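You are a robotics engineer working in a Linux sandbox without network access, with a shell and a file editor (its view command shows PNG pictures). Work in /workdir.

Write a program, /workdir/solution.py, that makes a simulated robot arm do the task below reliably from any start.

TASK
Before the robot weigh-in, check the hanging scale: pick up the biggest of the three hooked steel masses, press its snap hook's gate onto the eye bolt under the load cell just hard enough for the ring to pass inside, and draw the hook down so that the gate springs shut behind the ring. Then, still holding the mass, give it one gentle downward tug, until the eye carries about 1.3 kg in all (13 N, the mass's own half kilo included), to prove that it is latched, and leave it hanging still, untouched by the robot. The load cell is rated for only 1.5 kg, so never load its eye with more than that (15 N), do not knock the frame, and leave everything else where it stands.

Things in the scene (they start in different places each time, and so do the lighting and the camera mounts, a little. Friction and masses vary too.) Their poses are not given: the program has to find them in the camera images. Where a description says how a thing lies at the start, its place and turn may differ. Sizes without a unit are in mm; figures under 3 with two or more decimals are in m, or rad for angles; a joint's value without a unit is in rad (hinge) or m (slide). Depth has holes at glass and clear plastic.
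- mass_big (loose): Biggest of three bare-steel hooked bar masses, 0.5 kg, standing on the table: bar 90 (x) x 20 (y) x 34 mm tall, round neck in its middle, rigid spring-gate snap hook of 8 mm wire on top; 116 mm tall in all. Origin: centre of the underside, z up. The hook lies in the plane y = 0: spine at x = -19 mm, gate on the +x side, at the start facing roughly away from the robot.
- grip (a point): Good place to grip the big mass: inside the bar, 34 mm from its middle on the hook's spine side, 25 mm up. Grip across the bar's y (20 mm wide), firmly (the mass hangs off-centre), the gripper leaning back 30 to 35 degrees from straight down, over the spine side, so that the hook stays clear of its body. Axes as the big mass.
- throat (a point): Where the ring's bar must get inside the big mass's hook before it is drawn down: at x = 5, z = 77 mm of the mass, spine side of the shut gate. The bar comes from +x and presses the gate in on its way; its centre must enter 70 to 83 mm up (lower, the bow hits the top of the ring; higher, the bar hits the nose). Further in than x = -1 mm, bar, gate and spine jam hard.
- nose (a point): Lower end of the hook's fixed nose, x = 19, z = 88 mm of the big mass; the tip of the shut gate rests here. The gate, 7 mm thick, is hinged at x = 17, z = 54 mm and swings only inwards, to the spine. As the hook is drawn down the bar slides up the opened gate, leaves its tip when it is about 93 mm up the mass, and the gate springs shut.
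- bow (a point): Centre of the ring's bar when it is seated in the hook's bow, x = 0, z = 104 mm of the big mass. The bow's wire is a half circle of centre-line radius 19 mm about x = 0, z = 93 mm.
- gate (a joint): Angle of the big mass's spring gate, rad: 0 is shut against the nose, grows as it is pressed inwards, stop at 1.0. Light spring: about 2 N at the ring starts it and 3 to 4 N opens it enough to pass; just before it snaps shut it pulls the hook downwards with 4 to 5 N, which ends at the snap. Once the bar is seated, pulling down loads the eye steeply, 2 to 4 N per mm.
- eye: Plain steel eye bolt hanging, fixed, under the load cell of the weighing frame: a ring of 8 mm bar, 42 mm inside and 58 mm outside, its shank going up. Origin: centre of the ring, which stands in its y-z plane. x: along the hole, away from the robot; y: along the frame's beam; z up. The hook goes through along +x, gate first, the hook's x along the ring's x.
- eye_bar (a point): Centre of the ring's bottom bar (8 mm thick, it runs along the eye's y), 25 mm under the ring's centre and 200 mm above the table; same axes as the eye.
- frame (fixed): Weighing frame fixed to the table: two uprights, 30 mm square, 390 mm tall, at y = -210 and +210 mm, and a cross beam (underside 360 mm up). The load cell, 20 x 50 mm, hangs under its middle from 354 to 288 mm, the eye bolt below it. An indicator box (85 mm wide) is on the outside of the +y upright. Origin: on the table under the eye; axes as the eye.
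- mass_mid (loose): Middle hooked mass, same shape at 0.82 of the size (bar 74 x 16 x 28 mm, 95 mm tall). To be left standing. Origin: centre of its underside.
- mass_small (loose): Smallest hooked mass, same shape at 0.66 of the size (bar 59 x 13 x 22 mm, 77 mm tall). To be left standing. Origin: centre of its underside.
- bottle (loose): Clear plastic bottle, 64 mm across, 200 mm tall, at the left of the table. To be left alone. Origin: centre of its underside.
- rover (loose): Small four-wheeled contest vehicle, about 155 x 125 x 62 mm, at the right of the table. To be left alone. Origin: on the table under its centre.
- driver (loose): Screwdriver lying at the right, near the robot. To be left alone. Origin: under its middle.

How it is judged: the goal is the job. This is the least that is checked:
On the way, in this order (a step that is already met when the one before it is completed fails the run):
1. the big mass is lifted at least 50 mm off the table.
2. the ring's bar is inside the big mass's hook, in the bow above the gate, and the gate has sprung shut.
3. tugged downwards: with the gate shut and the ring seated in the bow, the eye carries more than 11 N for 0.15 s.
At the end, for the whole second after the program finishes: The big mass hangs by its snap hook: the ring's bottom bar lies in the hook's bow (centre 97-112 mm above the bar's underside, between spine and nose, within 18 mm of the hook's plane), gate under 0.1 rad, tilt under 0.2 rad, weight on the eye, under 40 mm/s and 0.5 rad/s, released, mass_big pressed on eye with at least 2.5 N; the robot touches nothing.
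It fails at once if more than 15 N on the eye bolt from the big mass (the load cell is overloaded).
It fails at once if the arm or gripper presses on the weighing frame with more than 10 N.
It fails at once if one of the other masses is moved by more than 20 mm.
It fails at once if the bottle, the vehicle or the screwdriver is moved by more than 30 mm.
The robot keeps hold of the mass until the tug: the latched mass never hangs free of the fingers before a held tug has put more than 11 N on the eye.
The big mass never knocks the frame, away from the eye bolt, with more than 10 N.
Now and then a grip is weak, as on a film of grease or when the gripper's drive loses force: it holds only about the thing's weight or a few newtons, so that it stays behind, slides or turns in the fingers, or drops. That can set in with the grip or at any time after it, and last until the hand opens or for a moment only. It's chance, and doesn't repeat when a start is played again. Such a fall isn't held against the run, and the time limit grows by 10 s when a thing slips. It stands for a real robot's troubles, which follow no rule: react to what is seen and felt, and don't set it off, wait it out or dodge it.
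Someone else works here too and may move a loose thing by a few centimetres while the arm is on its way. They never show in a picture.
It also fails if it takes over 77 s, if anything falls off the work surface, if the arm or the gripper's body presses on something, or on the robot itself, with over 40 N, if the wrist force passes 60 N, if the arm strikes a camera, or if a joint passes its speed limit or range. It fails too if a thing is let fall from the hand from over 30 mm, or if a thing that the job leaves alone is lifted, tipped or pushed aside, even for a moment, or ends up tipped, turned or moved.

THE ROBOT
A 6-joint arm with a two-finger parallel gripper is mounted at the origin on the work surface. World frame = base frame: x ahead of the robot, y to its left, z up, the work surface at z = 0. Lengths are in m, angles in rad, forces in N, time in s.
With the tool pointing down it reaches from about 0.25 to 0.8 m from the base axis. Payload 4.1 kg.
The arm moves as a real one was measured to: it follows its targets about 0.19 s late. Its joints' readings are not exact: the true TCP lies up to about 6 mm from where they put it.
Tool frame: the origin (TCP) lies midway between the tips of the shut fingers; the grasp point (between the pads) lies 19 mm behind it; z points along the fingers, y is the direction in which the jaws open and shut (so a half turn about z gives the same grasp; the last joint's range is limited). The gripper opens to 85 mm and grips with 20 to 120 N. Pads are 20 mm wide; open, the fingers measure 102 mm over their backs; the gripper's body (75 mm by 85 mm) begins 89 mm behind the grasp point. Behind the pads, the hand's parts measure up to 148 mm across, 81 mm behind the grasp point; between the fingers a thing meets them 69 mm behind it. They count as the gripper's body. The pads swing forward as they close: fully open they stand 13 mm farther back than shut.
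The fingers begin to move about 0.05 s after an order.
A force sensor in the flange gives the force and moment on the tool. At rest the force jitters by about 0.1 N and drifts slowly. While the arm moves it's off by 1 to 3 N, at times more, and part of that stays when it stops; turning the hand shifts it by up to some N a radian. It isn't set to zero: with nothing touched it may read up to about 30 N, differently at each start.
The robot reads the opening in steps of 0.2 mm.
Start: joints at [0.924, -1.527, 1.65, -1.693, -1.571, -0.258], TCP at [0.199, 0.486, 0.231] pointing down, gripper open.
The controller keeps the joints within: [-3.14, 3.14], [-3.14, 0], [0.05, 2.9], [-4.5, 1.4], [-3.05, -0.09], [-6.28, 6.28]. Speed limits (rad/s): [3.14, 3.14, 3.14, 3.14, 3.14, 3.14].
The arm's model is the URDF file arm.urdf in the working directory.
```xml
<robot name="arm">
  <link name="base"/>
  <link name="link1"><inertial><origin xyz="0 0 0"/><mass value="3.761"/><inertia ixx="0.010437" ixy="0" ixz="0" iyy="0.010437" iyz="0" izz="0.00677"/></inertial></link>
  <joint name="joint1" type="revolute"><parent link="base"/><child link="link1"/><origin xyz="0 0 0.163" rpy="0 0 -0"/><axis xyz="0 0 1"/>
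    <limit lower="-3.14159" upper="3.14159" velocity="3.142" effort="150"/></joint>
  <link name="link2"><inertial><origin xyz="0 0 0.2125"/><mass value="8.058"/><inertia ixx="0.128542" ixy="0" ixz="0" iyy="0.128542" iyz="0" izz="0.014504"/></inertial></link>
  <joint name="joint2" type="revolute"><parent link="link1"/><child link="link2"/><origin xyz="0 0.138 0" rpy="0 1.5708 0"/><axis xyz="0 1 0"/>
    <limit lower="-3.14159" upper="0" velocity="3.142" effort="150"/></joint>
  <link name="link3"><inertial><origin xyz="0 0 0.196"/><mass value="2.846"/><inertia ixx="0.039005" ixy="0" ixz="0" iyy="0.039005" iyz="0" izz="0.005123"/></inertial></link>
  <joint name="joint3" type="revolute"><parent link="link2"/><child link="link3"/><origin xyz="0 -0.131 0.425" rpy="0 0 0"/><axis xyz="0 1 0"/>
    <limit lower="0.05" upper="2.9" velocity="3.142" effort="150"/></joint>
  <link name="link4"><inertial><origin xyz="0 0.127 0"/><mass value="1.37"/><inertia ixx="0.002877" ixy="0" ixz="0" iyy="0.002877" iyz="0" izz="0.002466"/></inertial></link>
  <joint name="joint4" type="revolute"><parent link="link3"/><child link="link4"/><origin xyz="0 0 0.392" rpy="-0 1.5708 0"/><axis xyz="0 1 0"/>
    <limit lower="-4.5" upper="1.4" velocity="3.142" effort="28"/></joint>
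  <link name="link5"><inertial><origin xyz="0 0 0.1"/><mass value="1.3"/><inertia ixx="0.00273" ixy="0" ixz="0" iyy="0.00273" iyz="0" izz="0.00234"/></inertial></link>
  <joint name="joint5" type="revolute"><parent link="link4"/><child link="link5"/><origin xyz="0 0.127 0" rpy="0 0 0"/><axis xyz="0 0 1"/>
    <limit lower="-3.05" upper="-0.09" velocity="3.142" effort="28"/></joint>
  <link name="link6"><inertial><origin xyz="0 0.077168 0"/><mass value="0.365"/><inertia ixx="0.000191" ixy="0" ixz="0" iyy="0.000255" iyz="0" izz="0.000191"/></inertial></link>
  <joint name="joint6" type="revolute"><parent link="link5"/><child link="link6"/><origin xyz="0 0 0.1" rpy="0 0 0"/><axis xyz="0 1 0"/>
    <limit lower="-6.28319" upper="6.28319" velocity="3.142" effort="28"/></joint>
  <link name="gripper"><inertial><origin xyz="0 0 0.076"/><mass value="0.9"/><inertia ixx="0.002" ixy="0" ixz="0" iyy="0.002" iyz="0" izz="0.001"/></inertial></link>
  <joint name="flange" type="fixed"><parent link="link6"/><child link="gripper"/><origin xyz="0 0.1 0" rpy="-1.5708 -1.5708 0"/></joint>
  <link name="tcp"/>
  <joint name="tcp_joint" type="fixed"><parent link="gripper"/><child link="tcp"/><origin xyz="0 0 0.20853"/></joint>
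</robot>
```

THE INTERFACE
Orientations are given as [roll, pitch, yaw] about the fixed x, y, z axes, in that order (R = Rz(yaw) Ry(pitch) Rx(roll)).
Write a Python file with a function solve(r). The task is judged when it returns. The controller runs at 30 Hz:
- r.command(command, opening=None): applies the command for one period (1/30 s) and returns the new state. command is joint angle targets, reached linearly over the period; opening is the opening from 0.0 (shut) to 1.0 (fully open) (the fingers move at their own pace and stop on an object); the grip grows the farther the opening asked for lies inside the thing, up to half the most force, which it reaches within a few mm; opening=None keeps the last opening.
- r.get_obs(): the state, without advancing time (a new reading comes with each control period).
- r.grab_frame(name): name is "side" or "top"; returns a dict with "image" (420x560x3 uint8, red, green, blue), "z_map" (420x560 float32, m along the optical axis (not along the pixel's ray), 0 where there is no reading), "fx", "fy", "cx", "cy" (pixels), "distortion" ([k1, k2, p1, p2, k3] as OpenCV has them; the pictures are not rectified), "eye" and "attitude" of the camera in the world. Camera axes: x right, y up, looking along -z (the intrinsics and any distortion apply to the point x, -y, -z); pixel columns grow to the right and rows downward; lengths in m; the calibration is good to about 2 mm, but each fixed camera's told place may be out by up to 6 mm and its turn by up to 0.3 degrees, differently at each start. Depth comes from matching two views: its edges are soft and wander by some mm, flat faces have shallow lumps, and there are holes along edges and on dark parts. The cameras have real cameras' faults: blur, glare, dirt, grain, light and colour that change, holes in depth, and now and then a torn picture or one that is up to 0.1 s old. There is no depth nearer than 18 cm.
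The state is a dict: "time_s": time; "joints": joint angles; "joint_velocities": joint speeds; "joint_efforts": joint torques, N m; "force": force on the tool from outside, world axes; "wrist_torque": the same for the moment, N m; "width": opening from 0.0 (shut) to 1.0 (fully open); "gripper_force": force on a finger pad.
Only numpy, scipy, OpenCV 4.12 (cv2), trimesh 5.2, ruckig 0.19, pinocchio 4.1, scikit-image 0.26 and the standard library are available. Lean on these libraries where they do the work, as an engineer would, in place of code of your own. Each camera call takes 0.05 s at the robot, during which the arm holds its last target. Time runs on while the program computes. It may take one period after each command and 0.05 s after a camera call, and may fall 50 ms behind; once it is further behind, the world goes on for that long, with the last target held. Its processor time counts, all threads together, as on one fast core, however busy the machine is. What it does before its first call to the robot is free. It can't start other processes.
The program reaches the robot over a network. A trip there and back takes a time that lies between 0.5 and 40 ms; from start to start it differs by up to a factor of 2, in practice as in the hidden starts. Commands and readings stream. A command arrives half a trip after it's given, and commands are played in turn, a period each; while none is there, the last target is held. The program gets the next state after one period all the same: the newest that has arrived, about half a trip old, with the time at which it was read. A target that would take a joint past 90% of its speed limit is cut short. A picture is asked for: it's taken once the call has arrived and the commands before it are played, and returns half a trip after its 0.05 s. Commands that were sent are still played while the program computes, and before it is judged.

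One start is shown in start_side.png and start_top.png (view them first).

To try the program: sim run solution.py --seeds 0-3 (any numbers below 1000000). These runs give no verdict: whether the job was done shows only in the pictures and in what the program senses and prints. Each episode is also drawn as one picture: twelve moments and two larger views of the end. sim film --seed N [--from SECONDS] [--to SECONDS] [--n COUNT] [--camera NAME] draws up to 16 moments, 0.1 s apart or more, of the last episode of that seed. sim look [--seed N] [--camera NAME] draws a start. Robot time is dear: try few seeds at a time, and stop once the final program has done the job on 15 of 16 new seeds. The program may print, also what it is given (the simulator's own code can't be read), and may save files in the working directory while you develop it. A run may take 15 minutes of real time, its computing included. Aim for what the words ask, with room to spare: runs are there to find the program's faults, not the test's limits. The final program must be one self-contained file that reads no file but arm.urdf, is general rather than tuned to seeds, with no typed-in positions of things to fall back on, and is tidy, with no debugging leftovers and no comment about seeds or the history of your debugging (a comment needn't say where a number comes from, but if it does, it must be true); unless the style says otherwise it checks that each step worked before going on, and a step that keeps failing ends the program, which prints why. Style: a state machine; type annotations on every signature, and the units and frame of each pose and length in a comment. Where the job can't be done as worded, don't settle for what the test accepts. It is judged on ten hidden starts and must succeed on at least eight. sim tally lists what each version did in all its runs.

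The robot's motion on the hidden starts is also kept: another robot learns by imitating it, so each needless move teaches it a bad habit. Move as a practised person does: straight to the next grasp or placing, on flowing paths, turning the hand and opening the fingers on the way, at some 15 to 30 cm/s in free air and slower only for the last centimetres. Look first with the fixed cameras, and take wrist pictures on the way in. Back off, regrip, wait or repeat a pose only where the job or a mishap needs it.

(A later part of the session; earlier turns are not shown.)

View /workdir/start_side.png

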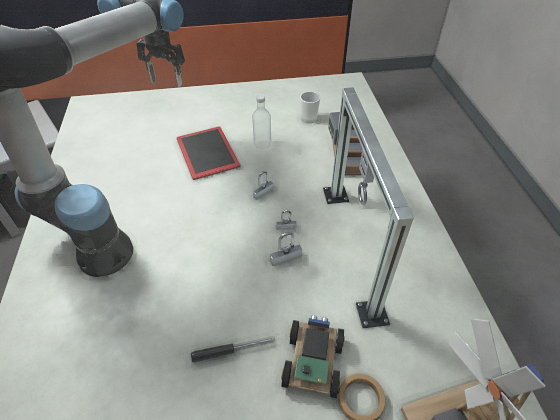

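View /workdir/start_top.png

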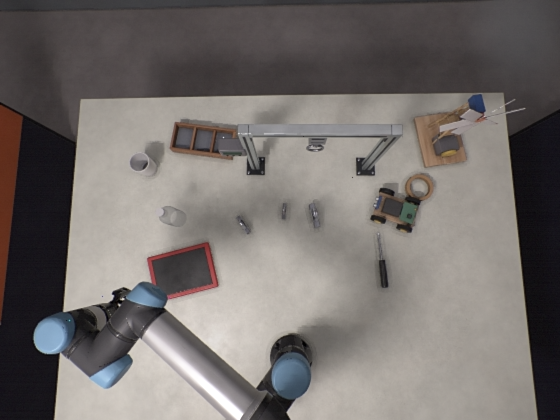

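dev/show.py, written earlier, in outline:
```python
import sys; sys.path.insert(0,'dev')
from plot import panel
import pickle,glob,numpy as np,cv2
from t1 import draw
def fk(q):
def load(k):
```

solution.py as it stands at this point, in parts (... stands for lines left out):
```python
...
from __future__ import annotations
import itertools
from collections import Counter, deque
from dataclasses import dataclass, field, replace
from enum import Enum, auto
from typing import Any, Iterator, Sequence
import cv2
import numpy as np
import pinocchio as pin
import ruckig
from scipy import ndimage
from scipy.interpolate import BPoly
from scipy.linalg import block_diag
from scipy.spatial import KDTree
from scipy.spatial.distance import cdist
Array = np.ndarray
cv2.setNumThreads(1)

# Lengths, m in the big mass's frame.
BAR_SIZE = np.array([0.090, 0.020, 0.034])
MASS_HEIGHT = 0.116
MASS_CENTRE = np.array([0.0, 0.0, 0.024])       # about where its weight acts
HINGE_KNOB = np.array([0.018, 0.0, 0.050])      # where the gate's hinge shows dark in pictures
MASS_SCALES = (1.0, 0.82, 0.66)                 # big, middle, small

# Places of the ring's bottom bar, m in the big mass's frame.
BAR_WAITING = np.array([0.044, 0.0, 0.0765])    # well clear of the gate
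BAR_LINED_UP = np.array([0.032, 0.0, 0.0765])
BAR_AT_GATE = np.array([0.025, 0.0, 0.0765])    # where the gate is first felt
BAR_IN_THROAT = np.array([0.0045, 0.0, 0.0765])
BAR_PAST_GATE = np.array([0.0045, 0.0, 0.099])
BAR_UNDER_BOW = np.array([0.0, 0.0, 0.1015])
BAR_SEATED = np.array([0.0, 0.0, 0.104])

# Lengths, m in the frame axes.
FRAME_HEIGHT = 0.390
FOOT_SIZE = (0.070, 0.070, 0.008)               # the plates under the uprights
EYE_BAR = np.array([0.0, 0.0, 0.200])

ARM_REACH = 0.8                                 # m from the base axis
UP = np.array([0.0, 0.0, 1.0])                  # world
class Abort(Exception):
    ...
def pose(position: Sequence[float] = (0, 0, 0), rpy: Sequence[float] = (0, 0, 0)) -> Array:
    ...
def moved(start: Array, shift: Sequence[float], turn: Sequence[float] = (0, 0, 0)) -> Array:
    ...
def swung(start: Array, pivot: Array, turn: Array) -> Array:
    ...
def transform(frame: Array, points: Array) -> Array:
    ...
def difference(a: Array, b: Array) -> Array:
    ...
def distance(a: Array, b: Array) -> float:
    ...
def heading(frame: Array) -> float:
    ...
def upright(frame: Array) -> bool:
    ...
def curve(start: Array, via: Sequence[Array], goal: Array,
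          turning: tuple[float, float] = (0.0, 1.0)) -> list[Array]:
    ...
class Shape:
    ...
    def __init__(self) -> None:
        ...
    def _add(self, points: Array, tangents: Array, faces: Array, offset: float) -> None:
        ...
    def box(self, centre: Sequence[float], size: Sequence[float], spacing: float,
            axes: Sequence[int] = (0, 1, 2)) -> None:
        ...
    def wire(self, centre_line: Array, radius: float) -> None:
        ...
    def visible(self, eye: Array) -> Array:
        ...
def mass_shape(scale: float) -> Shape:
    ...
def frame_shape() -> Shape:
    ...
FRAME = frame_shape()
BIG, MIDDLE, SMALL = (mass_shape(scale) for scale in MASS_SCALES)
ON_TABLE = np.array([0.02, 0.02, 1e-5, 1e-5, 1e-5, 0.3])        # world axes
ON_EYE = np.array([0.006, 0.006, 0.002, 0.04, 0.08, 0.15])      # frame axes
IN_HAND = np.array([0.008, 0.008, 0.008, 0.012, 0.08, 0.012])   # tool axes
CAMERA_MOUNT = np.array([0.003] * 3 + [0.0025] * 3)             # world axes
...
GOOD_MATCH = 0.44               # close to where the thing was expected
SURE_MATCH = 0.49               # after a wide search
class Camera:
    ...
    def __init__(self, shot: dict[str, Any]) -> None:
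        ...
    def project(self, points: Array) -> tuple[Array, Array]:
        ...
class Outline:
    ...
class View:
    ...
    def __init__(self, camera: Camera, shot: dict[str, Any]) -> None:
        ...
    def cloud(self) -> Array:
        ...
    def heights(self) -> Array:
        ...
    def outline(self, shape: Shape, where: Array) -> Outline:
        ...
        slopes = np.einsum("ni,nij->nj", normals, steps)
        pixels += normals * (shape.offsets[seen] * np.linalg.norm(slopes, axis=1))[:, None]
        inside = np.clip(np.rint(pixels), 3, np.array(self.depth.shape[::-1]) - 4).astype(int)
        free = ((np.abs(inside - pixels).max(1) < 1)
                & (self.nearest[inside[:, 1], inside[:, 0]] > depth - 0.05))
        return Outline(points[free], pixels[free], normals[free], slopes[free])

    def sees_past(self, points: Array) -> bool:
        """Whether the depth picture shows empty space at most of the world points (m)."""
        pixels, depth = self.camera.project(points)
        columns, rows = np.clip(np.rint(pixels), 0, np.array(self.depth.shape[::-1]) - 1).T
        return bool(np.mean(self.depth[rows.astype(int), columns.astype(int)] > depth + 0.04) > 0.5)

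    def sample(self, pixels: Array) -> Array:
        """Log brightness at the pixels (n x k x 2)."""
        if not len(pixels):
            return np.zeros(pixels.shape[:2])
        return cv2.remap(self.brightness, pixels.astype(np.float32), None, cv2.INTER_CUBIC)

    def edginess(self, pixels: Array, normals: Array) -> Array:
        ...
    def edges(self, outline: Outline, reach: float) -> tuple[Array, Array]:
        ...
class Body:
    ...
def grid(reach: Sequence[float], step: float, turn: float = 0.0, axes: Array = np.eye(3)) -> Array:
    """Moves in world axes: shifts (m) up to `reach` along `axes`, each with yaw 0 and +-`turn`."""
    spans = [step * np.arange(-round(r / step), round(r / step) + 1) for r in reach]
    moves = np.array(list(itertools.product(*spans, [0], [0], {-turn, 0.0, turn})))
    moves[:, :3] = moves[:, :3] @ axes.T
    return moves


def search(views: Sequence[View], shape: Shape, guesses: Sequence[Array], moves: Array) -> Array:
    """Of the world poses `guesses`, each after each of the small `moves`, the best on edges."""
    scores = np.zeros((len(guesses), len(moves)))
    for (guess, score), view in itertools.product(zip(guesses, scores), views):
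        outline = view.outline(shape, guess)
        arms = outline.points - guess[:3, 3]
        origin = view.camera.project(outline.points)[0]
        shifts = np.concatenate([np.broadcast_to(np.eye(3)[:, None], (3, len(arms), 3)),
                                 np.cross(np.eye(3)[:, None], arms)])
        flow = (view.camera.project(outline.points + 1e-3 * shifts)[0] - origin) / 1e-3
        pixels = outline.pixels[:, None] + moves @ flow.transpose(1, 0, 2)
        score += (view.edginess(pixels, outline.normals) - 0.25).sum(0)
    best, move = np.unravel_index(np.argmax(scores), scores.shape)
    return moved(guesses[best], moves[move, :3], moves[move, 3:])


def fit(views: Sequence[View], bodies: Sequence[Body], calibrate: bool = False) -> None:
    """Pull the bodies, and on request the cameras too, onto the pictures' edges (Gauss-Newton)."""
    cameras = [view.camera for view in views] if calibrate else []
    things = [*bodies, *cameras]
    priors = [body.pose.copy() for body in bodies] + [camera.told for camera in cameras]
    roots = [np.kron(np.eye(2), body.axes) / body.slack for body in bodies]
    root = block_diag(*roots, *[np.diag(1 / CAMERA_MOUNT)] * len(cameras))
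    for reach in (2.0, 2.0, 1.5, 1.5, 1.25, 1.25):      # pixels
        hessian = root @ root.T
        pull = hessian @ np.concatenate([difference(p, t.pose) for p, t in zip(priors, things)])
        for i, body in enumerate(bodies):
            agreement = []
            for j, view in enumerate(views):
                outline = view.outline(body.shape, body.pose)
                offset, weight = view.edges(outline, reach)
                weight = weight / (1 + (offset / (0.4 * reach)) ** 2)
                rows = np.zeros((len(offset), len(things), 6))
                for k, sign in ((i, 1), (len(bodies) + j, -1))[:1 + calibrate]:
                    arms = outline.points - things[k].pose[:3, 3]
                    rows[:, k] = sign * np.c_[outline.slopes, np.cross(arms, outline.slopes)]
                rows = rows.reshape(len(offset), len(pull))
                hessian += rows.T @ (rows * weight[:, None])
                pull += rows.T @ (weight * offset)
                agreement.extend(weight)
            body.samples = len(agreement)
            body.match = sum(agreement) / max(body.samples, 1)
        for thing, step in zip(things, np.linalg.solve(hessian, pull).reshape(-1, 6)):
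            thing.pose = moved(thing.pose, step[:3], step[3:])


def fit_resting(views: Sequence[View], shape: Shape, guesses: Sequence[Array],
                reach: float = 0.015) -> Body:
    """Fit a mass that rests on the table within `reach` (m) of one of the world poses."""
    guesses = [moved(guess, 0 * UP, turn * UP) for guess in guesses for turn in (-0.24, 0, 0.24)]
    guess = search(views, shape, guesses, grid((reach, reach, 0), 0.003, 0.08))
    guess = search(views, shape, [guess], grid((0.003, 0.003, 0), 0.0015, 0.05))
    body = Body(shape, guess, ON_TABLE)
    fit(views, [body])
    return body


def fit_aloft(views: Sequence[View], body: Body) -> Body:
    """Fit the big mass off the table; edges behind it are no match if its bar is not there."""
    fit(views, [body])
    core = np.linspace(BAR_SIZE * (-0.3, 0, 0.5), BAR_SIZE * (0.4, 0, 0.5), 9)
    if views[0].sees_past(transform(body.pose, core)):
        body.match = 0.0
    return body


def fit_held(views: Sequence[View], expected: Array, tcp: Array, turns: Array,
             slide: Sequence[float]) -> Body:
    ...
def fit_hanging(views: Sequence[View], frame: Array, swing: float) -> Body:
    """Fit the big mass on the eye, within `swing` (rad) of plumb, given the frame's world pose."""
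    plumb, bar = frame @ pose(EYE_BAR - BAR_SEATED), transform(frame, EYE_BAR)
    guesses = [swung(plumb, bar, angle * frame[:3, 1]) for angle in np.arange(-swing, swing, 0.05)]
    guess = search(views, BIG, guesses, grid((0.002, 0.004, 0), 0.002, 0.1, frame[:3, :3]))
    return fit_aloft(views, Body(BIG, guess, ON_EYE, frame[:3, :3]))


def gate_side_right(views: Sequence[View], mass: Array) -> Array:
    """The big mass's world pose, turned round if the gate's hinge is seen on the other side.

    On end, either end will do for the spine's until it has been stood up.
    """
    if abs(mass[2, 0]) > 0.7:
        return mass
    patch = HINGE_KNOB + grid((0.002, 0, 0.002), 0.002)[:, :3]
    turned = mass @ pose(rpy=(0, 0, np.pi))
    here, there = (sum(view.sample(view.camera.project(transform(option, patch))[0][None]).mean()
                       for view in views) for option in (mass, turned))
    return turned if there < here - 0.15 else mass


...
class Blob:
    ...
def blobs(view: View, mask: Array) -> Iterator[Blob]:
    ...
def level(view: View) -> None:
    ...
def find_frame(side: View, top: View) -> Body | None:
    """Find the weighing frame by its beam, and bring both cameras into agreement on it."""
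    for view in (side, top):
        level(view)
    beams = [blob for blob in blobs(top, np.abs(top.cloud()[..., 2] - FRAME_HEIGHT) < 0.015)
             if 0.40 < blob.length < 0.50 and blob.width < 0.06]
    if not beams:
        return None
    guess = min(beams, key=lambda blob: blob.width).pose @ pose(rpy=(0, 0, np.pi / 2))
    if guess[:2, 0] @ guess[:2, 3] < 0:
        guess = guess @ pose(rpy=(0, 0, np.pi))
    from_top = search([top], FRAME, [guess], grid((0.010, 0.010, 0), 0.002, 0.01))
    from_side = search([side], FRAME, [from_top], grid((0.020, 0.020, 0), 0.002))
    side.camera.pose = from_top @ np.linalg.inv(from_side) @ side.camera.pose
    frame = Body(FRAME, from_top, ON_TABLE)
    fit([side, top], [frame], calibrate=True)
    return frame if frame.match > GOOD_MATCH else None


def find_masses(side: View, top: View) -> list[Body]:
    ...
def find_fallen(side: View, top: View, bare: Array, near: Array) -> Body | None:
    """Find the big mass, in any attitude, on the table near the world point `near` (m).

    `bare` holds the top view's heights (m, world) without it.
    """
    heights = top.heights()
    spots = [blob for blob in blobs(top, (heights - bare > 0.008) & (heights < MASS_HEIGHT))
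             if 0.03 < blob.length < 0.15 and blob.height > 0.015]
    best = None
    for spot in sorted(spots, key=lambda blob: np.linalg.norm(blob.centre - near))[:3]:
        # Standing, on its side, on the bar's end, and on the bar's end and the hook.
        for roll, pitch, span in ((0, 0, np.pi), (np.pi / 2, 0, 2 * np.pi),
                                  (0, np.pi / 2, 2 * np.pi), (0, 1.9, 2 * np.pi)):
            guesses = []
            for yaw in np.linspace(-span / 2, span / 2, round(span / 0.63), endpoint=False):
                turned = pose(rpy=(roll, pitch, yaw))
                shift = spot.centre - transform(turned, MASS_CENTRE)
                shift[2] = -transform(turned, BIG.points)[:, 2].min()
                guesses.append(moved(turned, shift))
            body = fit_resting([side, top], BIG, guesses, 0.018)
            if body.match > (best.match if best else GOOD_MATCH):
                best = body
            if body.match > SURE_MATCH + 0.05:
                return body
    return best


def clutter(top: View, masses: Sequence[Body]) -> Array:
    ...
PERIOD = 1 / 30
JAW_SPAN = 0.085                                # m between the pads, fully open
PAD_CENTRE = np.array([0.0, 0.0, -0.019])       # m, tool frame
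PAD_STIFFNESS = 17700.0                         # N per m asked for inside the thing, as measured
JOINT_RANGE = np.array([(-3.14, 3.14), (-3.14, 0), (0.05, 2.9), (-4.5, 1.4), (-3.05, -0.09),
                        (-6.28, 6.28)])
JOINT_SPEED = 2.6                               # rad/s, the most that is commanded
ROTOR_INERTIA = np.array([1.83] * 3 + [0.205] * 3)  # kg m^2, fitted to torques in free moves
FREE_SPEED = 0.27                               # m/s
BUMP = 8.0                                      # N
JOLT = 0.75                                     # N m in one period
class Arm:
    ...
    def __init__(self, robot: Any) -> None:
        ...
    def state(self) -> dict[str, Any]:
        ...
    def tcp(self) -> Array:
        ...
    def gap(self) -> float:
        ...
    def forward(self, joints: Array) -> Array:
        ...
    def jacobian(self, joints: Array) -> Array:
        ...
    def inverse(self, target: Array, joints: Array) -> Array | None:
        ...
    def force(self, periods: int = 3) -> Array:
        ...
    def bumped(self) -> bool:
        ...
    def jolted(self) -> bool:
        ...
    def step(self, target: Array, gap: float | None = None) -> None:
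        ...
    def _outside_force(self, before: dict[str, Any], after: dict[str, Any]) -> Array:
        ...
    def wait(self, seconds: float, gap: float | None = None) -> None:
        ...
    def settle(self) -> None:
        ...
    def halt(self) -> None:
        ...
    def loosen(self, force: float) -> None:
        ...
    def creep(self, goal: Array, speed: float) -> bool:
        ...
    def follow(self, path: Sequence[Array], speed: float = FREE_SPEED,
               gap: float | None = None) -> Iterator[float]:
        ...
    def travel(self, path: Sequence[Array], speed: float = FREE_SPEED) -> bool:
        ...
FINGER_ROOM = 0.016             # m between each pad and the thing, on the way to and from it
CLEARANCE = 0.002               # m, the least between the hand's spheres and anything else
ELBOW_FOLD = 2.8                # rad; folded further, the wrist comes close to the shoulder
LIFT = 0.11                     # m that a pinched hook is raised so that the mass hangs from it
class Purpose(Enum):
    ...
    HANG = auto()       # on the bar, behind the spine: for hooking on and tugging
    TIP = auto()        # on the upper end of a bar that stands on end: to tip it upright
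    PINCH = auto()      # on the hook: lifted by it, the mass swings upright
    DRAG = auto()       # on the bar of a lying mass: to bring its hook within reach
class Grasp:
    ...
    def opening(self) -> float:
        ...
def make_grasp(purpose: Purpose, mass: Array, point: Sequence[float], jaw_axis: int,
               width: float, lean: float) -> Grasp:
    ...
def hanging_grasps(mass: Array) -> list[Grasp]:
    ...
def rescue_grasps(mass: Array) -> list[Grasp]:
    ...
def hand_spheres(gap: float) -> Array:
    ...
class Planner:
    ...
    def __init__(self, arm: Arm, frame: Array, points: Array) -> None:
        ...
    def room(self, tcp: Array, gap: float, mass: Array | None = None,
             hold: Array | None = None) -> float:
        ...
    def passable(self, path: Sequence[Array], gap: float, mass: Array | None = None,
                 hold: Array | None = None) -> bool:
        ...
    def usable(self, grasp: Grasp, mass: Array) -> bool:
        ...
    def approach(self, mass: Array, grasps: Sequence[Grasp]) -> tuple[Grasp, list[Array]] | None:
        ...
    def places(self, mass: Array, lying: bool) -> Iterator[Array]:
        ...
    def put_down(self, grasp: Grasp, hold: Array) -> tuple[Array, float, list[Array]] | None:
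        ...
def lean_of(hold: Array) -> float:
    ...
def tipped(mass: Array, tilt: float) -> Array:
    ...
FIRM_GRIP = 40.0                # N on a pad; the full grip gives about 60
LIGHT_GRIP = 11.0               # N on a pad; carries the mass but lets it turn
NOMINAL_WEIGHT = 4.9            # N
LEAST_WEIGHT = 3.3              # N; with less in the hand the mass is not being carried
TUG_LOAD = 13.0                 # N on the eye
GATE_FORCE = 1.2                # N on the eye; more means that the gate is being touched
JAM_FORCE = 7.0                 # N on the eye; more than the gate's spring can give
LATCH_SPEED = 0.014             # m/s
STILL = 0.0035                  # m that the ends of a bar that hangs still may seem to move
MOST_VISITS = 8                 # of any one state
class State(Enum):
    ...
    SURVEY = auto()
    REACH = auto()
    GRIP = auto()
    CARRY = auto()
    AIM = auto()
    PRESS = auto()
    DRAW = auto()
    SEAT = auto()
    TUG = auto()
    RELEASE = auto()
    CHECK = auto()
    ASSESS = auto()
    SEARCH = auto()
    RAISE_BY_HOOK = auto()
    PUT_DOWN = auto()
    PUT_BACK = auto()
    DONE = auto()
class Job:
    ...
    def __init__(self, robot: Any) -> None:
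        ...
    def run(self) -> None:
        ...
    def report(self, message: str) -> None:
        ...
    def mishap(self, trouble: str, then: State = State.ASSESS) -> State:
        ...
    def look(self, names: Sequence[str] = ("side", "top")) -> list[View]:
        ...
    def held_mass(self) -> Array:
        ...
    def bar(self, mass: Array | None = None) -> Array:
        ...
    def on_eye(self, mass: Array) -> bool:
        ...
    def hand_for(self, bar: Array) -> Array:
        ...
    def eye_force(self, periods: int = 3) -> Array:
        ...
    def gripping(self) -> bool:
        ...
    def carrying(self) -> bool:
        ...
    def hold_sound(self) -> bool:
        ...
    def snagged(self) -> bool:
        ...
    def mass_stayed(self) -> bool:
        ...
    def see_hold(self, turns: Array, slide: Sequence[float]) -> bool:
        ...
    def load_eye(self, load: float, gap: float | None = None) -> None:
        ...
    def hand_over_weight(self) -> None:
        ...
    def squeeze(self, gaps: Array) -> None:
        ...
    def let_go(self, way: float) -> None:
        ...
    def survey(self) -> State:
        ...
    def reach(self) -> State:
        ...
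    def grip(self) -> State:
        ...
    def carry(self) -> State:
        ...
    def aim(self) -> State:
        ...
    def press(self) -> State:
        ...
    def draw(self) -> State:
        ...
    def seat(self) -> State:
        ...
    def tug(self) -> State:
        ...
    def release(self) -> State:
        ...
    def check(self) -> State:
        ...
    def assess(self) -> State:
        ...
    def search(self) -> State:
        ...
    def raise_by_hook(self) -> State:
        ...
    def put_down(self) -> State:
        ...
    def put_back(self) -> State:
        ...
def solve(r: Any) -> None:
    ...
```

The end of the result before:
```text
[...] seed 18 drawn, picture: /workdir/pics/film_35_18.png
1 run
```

```bash
cd /workdir; python3 dev/show.py 941802 17.5 23; cp dev/v0.png dev/a0.png; cat > dev/d2.py <<'E'
import sys; sys.path.insert(0,'dev'); sys.path.insert(0,'.')
from show import load,fk,draw
from solution import *
ims=[]
for k in('042459','996196'):
    D=load(k); S=D['shots']
    for i,s in enumerate(S):
        if s['tag']=='ASSESS' and s['name']=='side':
            vs=[]
            for x in S[i:i+2]:
                c=Camera(x); c.pose=D['cams'][x['name']]; vs.append(View(c,x))
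            tcp=fk(s['o']['joints']); e=tcp@np.linalg.inv(s['hold'])
            b=fit_held(vs,e,tcp,np.sign(s['hold'][1,1])*np.arange(-0.4,2.0,.08),(.024,.003,.024)); h=fit_hanging(vs,D['frame'],.7)
            bar=lambda m:(transform(np.linalg.inv(m)@D['frame'],EYE_BAR)*1e3).round()
            print(k,s['o']['time_s'],bar(e),'held',round(b.match,2),bar(b.pose),'hang',round(h.match,2),bar(h.pose))
            c=transform(D['frame'],np.array([-.02,0,.17]))
            ims.append(np.vstack([draw(vs[0],s['image'],[],c,32,6),draw(vs[0],s['image'],[b],c,32,6),draw(vs[1],S[i+1]['image'],[b],c,32,6)]))
cv2.imwrite('dev/a1.png',np.hstack(ims))
E
python3 dev/d2.py; sim film --seed 9 --from 19.5 --to 22.5 --n 12
```

View /workdir/dev/a0.png

View /workdir/dev/a1.png

```text
q range [-0.5019 -1.1524  1.4872 -2.1663 -1.5709 -2.549 ] [-0.5012 -1.0318  1.6262 -1.9056 -1.5694 -2.5481]
042459 11.1167 [ 4.  0. 83.] held 0.54 [ 0.  1. 71.] hang 0.43 [  0.   0. 102.]
042459 12.5 [ 0.  1. 71.] held 0.54 [ 0.  1. 52.] hang 0.41 [ -1.   0. 104.]
996196 12.7917 [10.  0. 76.] held 0.51 [ 9. -2. 82.] hang 0.45 [  0.   0. 101.]
996196 14.375 [ 8. -2. 82.] held 0.52 [ 8. -2. 82.] hang 0.46 [  4.  -3. 104.]
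996196 15.875 [ 8. -2. 82.] held 0.6 [15. -2. 83.] hang 0.44 [ -2.   2. 104.]
picture: /workdir/pics/part_1_9.png
```

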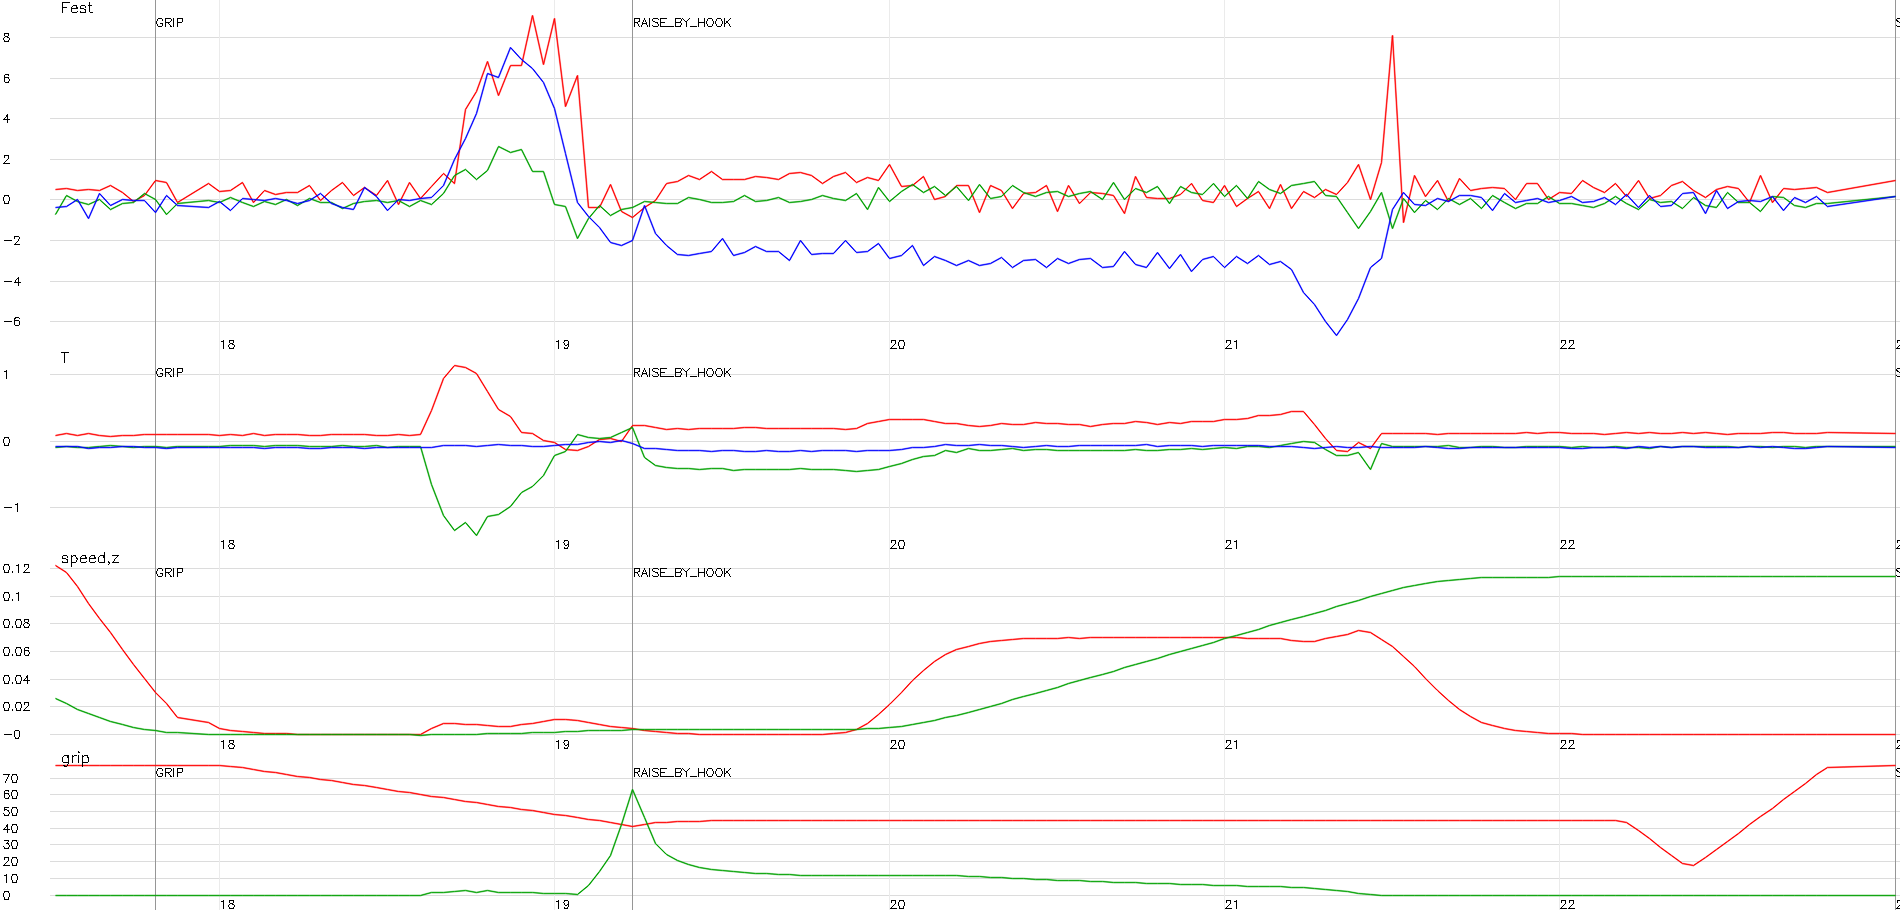

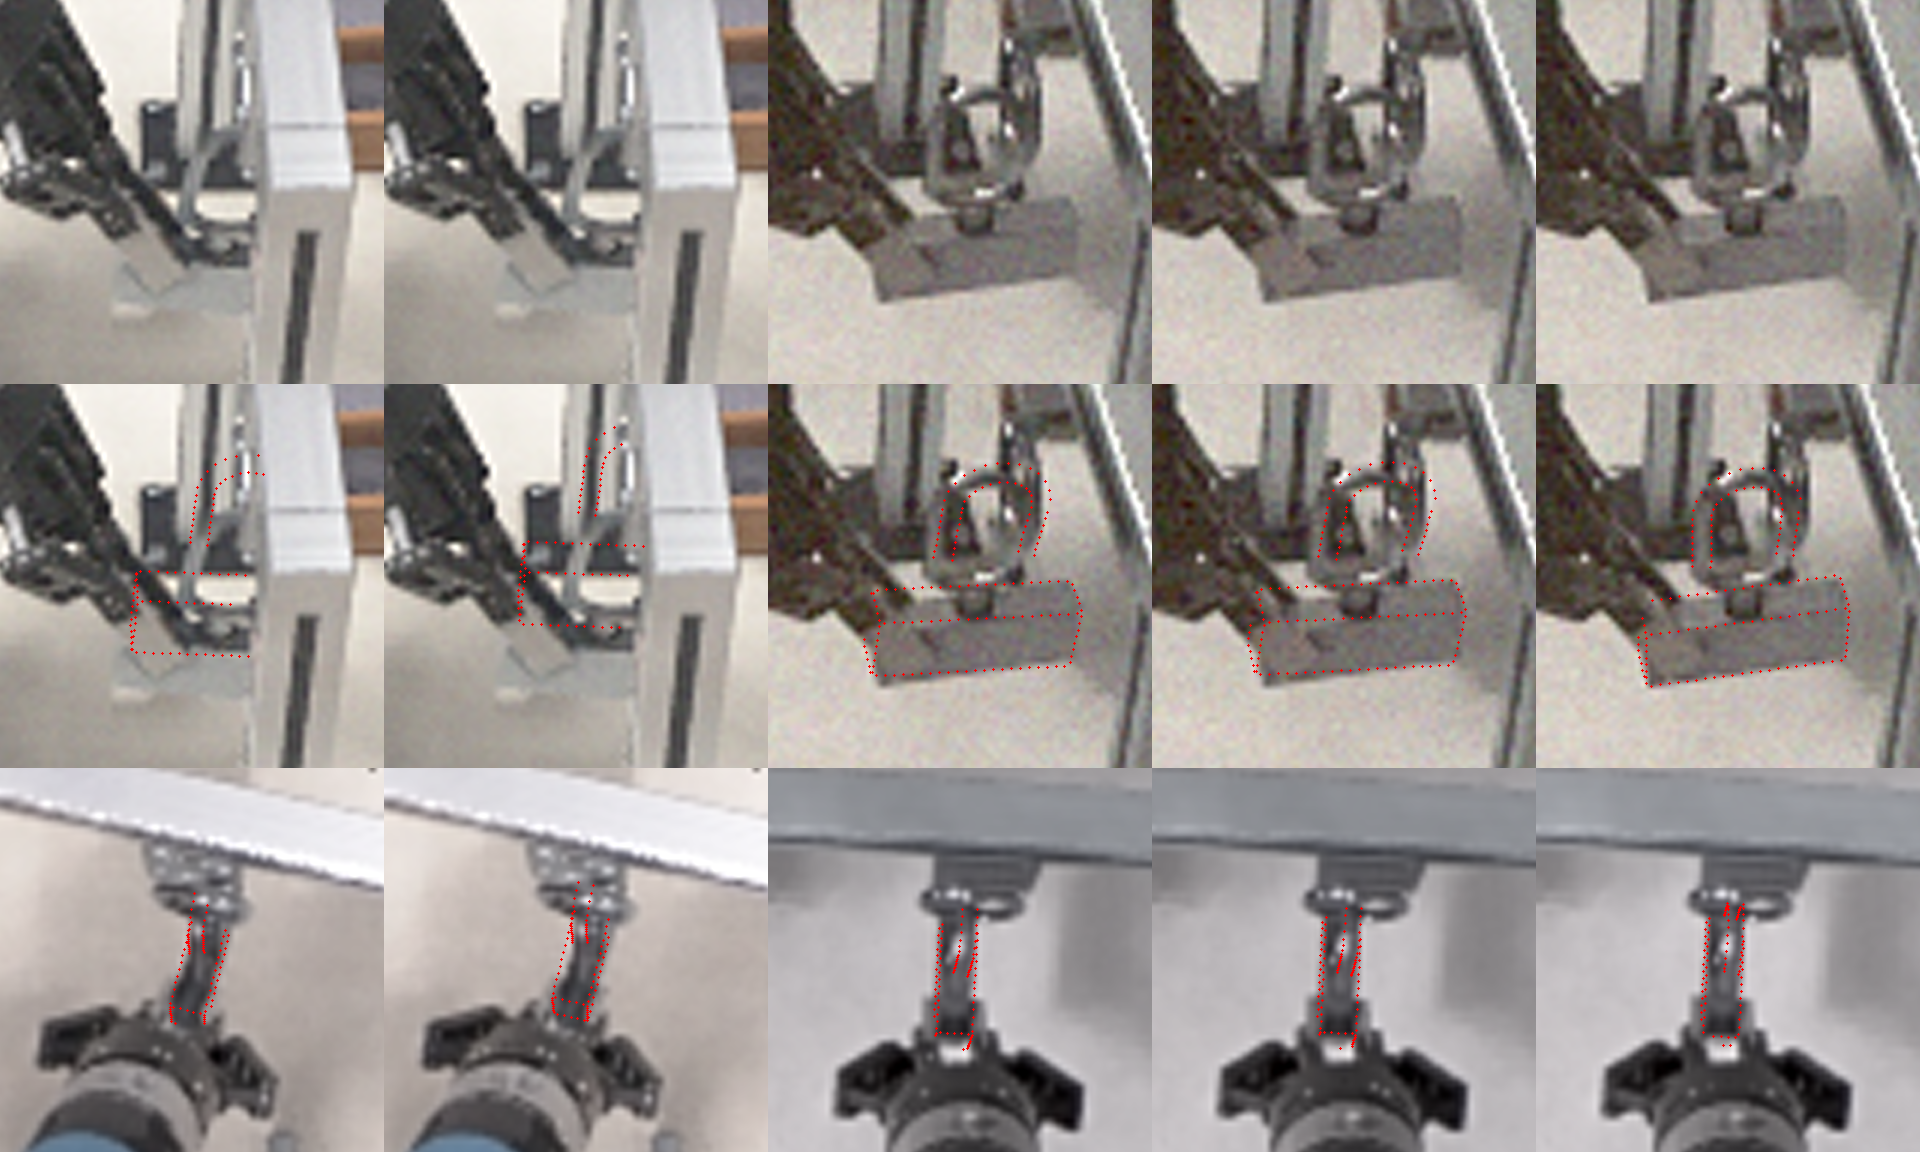

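```bash
cd /workdir; python3 - <<'E'
exec(open('/workdir/dev/ed.py').read())
between("    def sees_past(","    def sample(",'''    def solidity(self, points: Array) -> Array:
        """For world points (m, n x k x 3): 1 just behind a seen surface, -1 in seen-through air."""
        pixels, depth = self.camera.project(points)
        seen = cv2.remap(self.depth, pixels.astype(np.float32), None, cv2.INTER_NEAREST)
        return (np.abs(seen - depth + 0.01) < 0.025) * 1.0 - (seen > depth + 0.04)

''')
between("def search(views","def fit(views",'''def search(views: Sequence[View], shape: Shape, guesses: Sequence[Array], moves: Array,
           core: Array | None = None) -> list[Array]:
    """The world poses `guesses`, each after the best of the small `moves`, the best first.

    A pose is good if its outline lies on edges, and its `core` points (m), if given, in solid.
    """
    scores = np.zeros((len(guesses), len(moves)))
    for (guess, score), view in itertools.product(zip(guesses, scores), views):
        outline = view.outline(shape, guess)
        arms = outline.points - guess[:3, 3]
        origin = view.camera.project(outline.points)[0]
        shifts = np.concatenate([np.broadcast_to(np.eye(3)[:, None], (3, len(arms), 3)),
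                                 np.cross(np.eye(3)[:, None], arms)])
        flow = (view.camera.project(outline.points + 1e-3 * shifts)[0] - origin) / 1e-3
        pixels = outline.pixels[:, None] + moves @ flow.transpose(1, 0, 2)
        score += (view.edginess(pixels, outline.normals) - 0.25).sum(0)
        if core is not None:
            score += view.solidity(transform(guess, core)[:, None] + moves[:, :3]).sum(0)
    best = moves[scores.argmax(1)]
    return [moved(guesses[i], best[i, :3], best[i, 3:]) for i in np.argsort(-scores.max(1))]


''')
rep("grid((reach, reach, 0), 0.003, 0.08))","grid((reach, reach, 0), 0.003, 0.08))[0]")
rep("grid((0.003, 0.003, 0), 0.0015, 0.05))","grid((0.003, 0.003, 0), 0.0015, 0.05))[0]")
rep("grid((0.010, 0.010, 0), 0.002, 0.01))","grid((0.010, 0.010, 0), 0.002, 0.01))[0]")
rep("grid((0.020, 0.020, 0), 0.002))","grid((0.020, 0.020, 0), 0.002))[0]")
between("def fit_aloft(","def gate_side_right",'''def fit_aloft(views: Sequence[View], guesses: Sequence[Array], moves: Array, slack: Array,
              axes: Array) -> Body:
    """Fit the big mass off the table; the arguments are as for `search` and `Body`.

    Up there it is seen against the frame's edges, so depth has to confirm that its bar is there.
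    """
    ranked = []
    for guess in search(views, BIG, guesses, moves, BAR_CORE)[:1 + len(guesses) // 4][:6]:
        body = Body(BIG, guess, slack, axes)
        fit(views, [body])
        solid = np.mean([view.solidity(transform(body.pose, BAR_CORE)[None]) for view in views])
        if solid < 0.2:
            body.match = 0.0
        ranked.append((body.match + 0.3 * solid, body))
    return max(ranked, key=lambda entry: entry[0])[1]


def fit_held(views: Sequence[View], expected: Array, tcp: Array, turns: Array,
             slide: Sequence[float]) -> Body:
    """Fit the big mass between the pads, given its expected world pose and the TCP's.

    It may have turned about the jaws' axis by one of `turns` (rad), and may be out of place
    by `slide` (m, tool axes), but it has not slid upwards.
    """
    pads, axes = transform(tcp, PAD_CENTRE), tcp[:3, :3]
    moves = grid(slide, 0.0025, axes=axes)
    return fit_aloft(views, [swung(expected, pads, turn * axes[:, 1]) for turn in turns],
                     moves[moves[:, 2] < 0.008], IN_HAND, axes)


def fit_hanging(views: Sequence[View], frame: Array, swing: float,
                contacts: Sequence[Array] = (BAR_SEATED,)) -> Body:
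    """Fit the big mass borne by the eye of the frame at the world pose `frame`.

    It is within `swing` (rad) of plumb, with the ring's bar at one of `contacts` (m, mass frame).
    """
    bar, axes = transform(frame, EYE_BAR), frame[:3, :3]
    guesses = [swung(frame @ pose(EYE_BAR - contact), bar, angle * axes[:, 1])
               for contact in contacts for angle in np.arange(-swing, swing + 0.01, 0.05)]
    return fit_aloft(views, guesses, grid((0.002, 0.004, 0), 0.002, 0.1, axes), ON_EYE, axes)


''')
rep("MASS_SCALES =","""BAR_CORE = np.array([(x, 0.0, z) for x in np.linspace(-0.04, 0.04, 11) for z in (0.006, 0.028)])
MASS_SCALES =""")
rep("BAR_SEATED = np.array([0.0, 0.0, 0.104])\n","""BAR_SEATED = np.array([0.0, 0.0, 0.104])
BAR_UNDER_NOSE = np.array([(0.012, 0.0, 0.086), (0.016, 0.0, 0.083), (0.021, 0.0, 0.082)])
""")
rep("SURE_MATCH + 0.05:","SURE_MATCH + 0.02:")
E
cat > dev/d3.py <<'E'
import sys,glob,pickle,time; sys.path.insert(0,'dev'); sys.path.insert(0,'.')
from show import load,fk,draw
from solution import *
np.set_printoptions(precision=0,suppress=True)
for fn in sorted(glob.glob('data/run*'))[2:]:
    k=fn[-10:-4]; D=load(k); S=D['shots']
    for i,s in enumerate(S[:-1]):
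        if s['tag'] in('ASSESS','AIM') and s['name']=='side' and S[i+1]['name']=='top' and s['o']['width']>.1:
            vs=[]
            for x in S[i:i+2]:
                c=Camera(x); c.pose=D['cams'][x['name']]; vs.append(View(c,x))
            tcp=fk(s['o']['joints']); e=tcp@np.linalg.inv(s['hold'])
            bar=lambda b:'%.2f %s %.1f'%(b.match,(transform(np.linalg.inv(b.pose)@D['frame'],EYE_BAR)*1e3),np.degrees(pin.rpy.matrixToRpy(b.pose[:3,:3])[1]))
            t=time.process_time(); b=fit_held(vs,e,tcp,np.sign(s['hold'][1,1])*np.arange(-0.32,2.0,.08),(.025,.0025,.025)); t=time.process_time()-t
            o=fit_hanging(vs,D['frame'],.5,[BAR_SEATED,*BAR_UNDER_NOSE]) if s['tag']=='ASSESS' else fit_held(vs,e,tcp,np.array([-.08,0,.08]),(.005,.0075,.005))
            print(k,s['tag'],'%.1f'%s['o']['time_s'],'exp',bar(Body(BIG,e,0)),'| wide',bar(b),'| other',bar(o),'%.1f'%t)
E
OMP_NUM_THREADS=1 python3 dev/d3.py
```

```text
628681 AIM 5.8 exp 0.00 [43. -0. 78.] 0.1 | wide 0.64 [41.  1. 80.] 1.3 | other 0.64 [41.  1. 80.] 1.3 0.4
628681 ASSESS 7.2 exp 0.00 [23. -0. 76.] 0.1 | wide 0.54 [19.  0. 83.] 4.5 | other 0.57 [19.  1. 82.] 4.7 0.4
628681 ASSESS 8.3 exp 0.00 [25. -0. 76.] 0.1 | wide 0.57 [19. -2. 85.] 4.6 | other 0.59 [20.  1. 82.] 4.8 0.5
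628684 AIM 5.8 exp 0.00 [43.  0. 78.] 0.1 | wide 0.59 [41.  1. 81.] 0.7 | other 0.60 [41.  1. 80.] -0.3 0.4
628685 AIM 7.2 exp 0.00 [43. -0. 77.] 0.1 | wide 0.67 [39. -3. 83.] 2.9 | other 0.67 [39. -3. 83.] 3.1 0.5
765067 ASSESS 7.0 exp 0.00 [182. -56.  86.] 0.1 | wide 0.00 [220. -53.  39.] -9.4 | other 0.00 [ -1.  -9. 105.] -22.9 0.4
765067 ASSESS 8.1 exp 0.00 [182. -56.  86.] 0.1 | wide 0.00 [152. -56. 202.] 31.4 | other 0.00 [  3.  -9. 102.] -28.0 0.4
765070 ASSESS 7.4 exp 0.00 [ 98. 136.  75.] 0.4 | wide 0.00 [ 40. 137. 181.] 50.9 | other 0.00 [ -2.   1. 105.] -29.1 0.4
765070 ASSESS 8.5 exp 0.00 [ 98. 136.  75.] 0.4 | wide 0.00 [ 61. 137. 167.] 40.9 | other 0.00 [ -3. -13. 105.] -28.2 0.4
765074 AIM 5.6 exp 0.00 [42. -0. 77.] 0.0 | wide 0.00 [  4.   0. 137.] 50.4 | other 0.00 [52. -2. 68.] -4.2 0.4
765074 ASSESS 6.5 exp 0.00 [42. -0. 77.] 0.0 | wide 0.00 [ 26.   1. 125.] 38.1 | other 0.00 [22. -1. 85.] 27.3 0.5
765074 ASSESS 7.6 exp 0.00 [42. -0. 77.] 0.0 | wide 0.00 [ 53.   1. 108.] 23.2 | other 0.00 [21. -0. 83.] 30.7 0.4
774167 ASSESS 3.8 exp 0.00 [ 192. -248.  134.] 0.2 | wide 0.00 [  34. -243.  276.] 44.0 | other 0.00 [ -4. -10. 106.] -27.8 0.5
774167 ASSESS 4.9 exp 0.00 [ 192. -248.  134.] 0.2 | wide 0.00 [ -13. -244.  280.] 54.0 | other 0.00 [ -3. -10. 107.] -28.4 0.4
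788455 ASSESS 7.1 exp 0.00 [ 90. 112.  74.] 0.1 | wide 0.00 [-132.  107.  158.] 69.5 | other 0.00 [20. -5. 82.] -21.3 0.4
788455 ASSESS 8.2 exp 0.00 [ 90. 112.  74.] 0.1 | wide 0.00 [-129.  108.  158.] 69.8 | other 0.00 [20. -6. 82.] -23.1 0.5
180912 AIM 5.7 exp 0.00 [45. -0. 78.] 0.1 | wide 0.63 [43.  1. 79.] 1.1 | other 0.63 [43.  1. 79.] 1.1 0.5
181054 AIM 6.0 exp 0.00 [45. -0. 77.] 0.1 | wide 0.64 [44.  2. 77.] 0.7 | other 0.63 [44.  2. 77.] 1.1 0.4
181067 AIM 7.3 exp 0.00 [45. -0. 78.] 0.1 | wide 0.57 [42. -2. 82.] 3.1 | other 0.58 [42. -2. 83.] 3.6 0.4
259617 ASSESS 5.1 exp 0.00 [ 83. 124. 175.] 0.0 | wide 0.56 [ 80. 125. 199.] 1.5 | other 0.00 [ -2. -10. 106.] -22.1 0.5
259617 ASSESS 11.8 exp 0.00 [79. 71. 79.] 0.1 | wide 0.57 [78. 72. 78.] 0.6 | other 0.00 [  0.   3. 104.] -28.3 0.4
259617 AIM 13.7 exp 0.00 [45.  0. 77.] 0.1 | wide 0.58 [44. -1. 77.] 0.5 | other 0.57 [44. -1. 77.] 2.1 0.4
329750 AIM 6.0 exp 0.00 [45. -0. 77.] 0.1 | wide 0.59 [43. -2. 78.] 1.2 | other 0.59 [43. -2. 78.] 1.2 0.4
329750 ASSESS 12.0 exp 0.00 [ -0.   0. 105.] -0.0 | wide 0.62 [ -3.  -2. 102.] 2.2 | other 0.61 [ -3.  -2. 103.] 2.2 0.3
356175 AIM 11.5 exp 0.00 [45. -0. 77.] 0.1 | wide 0.61 [43. -0. 79.] 0.4 | other 0.60 [43. -1. 80.] 1.2 0.4
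478353 AIM 8.9 exp 0.00 [45.  0. 77.] 0.1 | wide 0.59 [44. -0. 78.] 2.6 | other 0.59 [44. -0. 78.] 2.6 0.4
519202 AIM 11.7 exp 0.00 [45.  0. 78.] 0.1 | wide 0.61 [43.  1. 78.] 1.0 | other 0.61 [43.  1. 78.] 1.0 0.4
551451 AIM 8.3 exp 0.00 [45. -0. 77.] 0.1 | wide 0.59 [42. -2. 78.] 2.1 | other 0.58 [42. -2. 78.] 0.8 0.5
551451 ASSESS 15.3 exp 0.00 [ -1.   0. 105.] -0.0 | wide 0.62 [ -2.  -2. 102.] 0.4 | other 0.61 [ -2.  -2. 103.] -0.4 0.4
551451 ASSESS 18.5 exp 0.00 [ -1.  -0. 106.] -0.0 | wide 0.62 [ -2.  -1. 102.] 0.7 | other 0.61 [ -1.  -0. 103.] 0.3 0.4
551451 ASSESS 21.9 exp 0.00 [ -1.  -0. 107.] -0.0 | wide 0.60 [ -1.   0. 102.] 0.6 | other 0.59 [ -1.   1. 103.] 0.9 0.4
551451 ASSESS 27.2 exp 0.00 [ -0.   0. 105.] -0.0 | wide 0.59 [ -1.  -3. 103.] 0.2 | other 0.60 [ -1.  -4. 103.] -0.6 0.3
613226 ASSESS 7.1 exp 0.00 [46.  0. 77.] 0.0 | wide 0.00 [  9.   0. 144.] 50.3 | other 0.00 [23. -2. 81.] 25.8 0.4
613226 ASSESS 7.3 exp 0.00 [47.  0. 77.] 0.0 | wide 0.00 [ 25.   0. 133.] 37.7 | other 0.00 [24. -1. 81.] 25.2 0.4
641384 AIM 12.9 exp 0.00 [45. -0. 78.] 0.1 | wide 0.58 [44. -0. 79.] 1.1 | other 0.58 [44. -0. 79.] 1.1 0.4
760149 ASSESS 7.1 exp 0.00 [46.  0. 77.] 0.0 | wide 0.00 [ -8.   0. 146.] 55.9 | other 0.00 [23. -0. 81.] 25.0 0.6
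760149 ASSESS 7.3 exp 0.00 [47.  1. 77.] 0.0 | wide 0.00 [  8.   6. 142.] 51.0 | other 0.00 [24. -0. 80.] 24.9 0.6
760149 AIM 23.9 exp 0.00 [45. -0. 77.] 0.1 | wide 0.59 [43.  2. 78.] 1.2 | other 0.59 [43.  1. 79.] 0.9 0.4
868023 AIM 6.6 exp 0.00 [45.  0. 78.] 0.1 | wide 0.60 [43.  1. 78.] 0.8 | other 0.60 [43.  1. 78.] 1.3 0.5
868023 ASSESS 9.4 exp 0.00 [ 9.  0. 76.] 0.1 | wide 0.00 [-3. -3. 95.] 31.0 | other 0.00 [23.  1. 83.] 29.7 0.4
868023 ASSESS 9.6 exp 0.00 [ 9.  0. 76.] 0.1 | wide 0.00 [35. -2. 50.] -19.5 | other 0.00 [20.  1. 83.] 30.8 0.4
941802 AIM 34.0 exp 0.00 [45.  0. 78.] 0.1 | wide 0.57 [45. -0. 77.] 1.7 | other 0.57 [45. -1. 77.] 1.4 0.4
996196 AIM 10.0 exp 0.00 [45.  0. 78.] 0.1 | wide 0.59 [42.  1. 79.] 1.3 | other 0.59 [42.  1. 79.] 1.3 0.4
996196 ASSESS 12.8 exp 0.00 [10.  0. 76.] 0.1 | wide 0.59 [14. -2. 83.] -1.7 | other 0.59 [15. -2. 83.] -1.5 0.4
996196 ASSESS 14.4 exp 0.00 [ 8. -2. 82.] 4.1 | wide 0.60 [15. -2. 84.] -2.9 | other 0.60 [15. -3. 84.] -2.5 0.3
996196 ASSESS 15.9 exp 0.00 [ 8. -2. 82.] 4.2 | wide 0.61 [15. -2. 83.] -2.5 | other 0.61 [15. -2. 83.] -2.4 0.3
042459 AIM 7.4 exp 0.00 [45.  0. 78.] 0.1 | wide 0.55 [44. -2. 81.] 0.8 | other 0.55 [44. -2. 81.] 0.8 0.4
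042459 ASSESS 11.1 exp 0.00 [ 4.  0. 83.] -0.0 | wide 0.51 [-1.  0. 86.] 8.2 | other 0.46 [14.  0. 82.] 25.5 0.3
042459 ASSESS 12.5 exp 0.00 [ 0.  1. 71.] 3.1 | wide 0.50 [15.  1. 72.] -6.2 | other 0.45 [ 7.  2. 85.] 31.5 0.3
```

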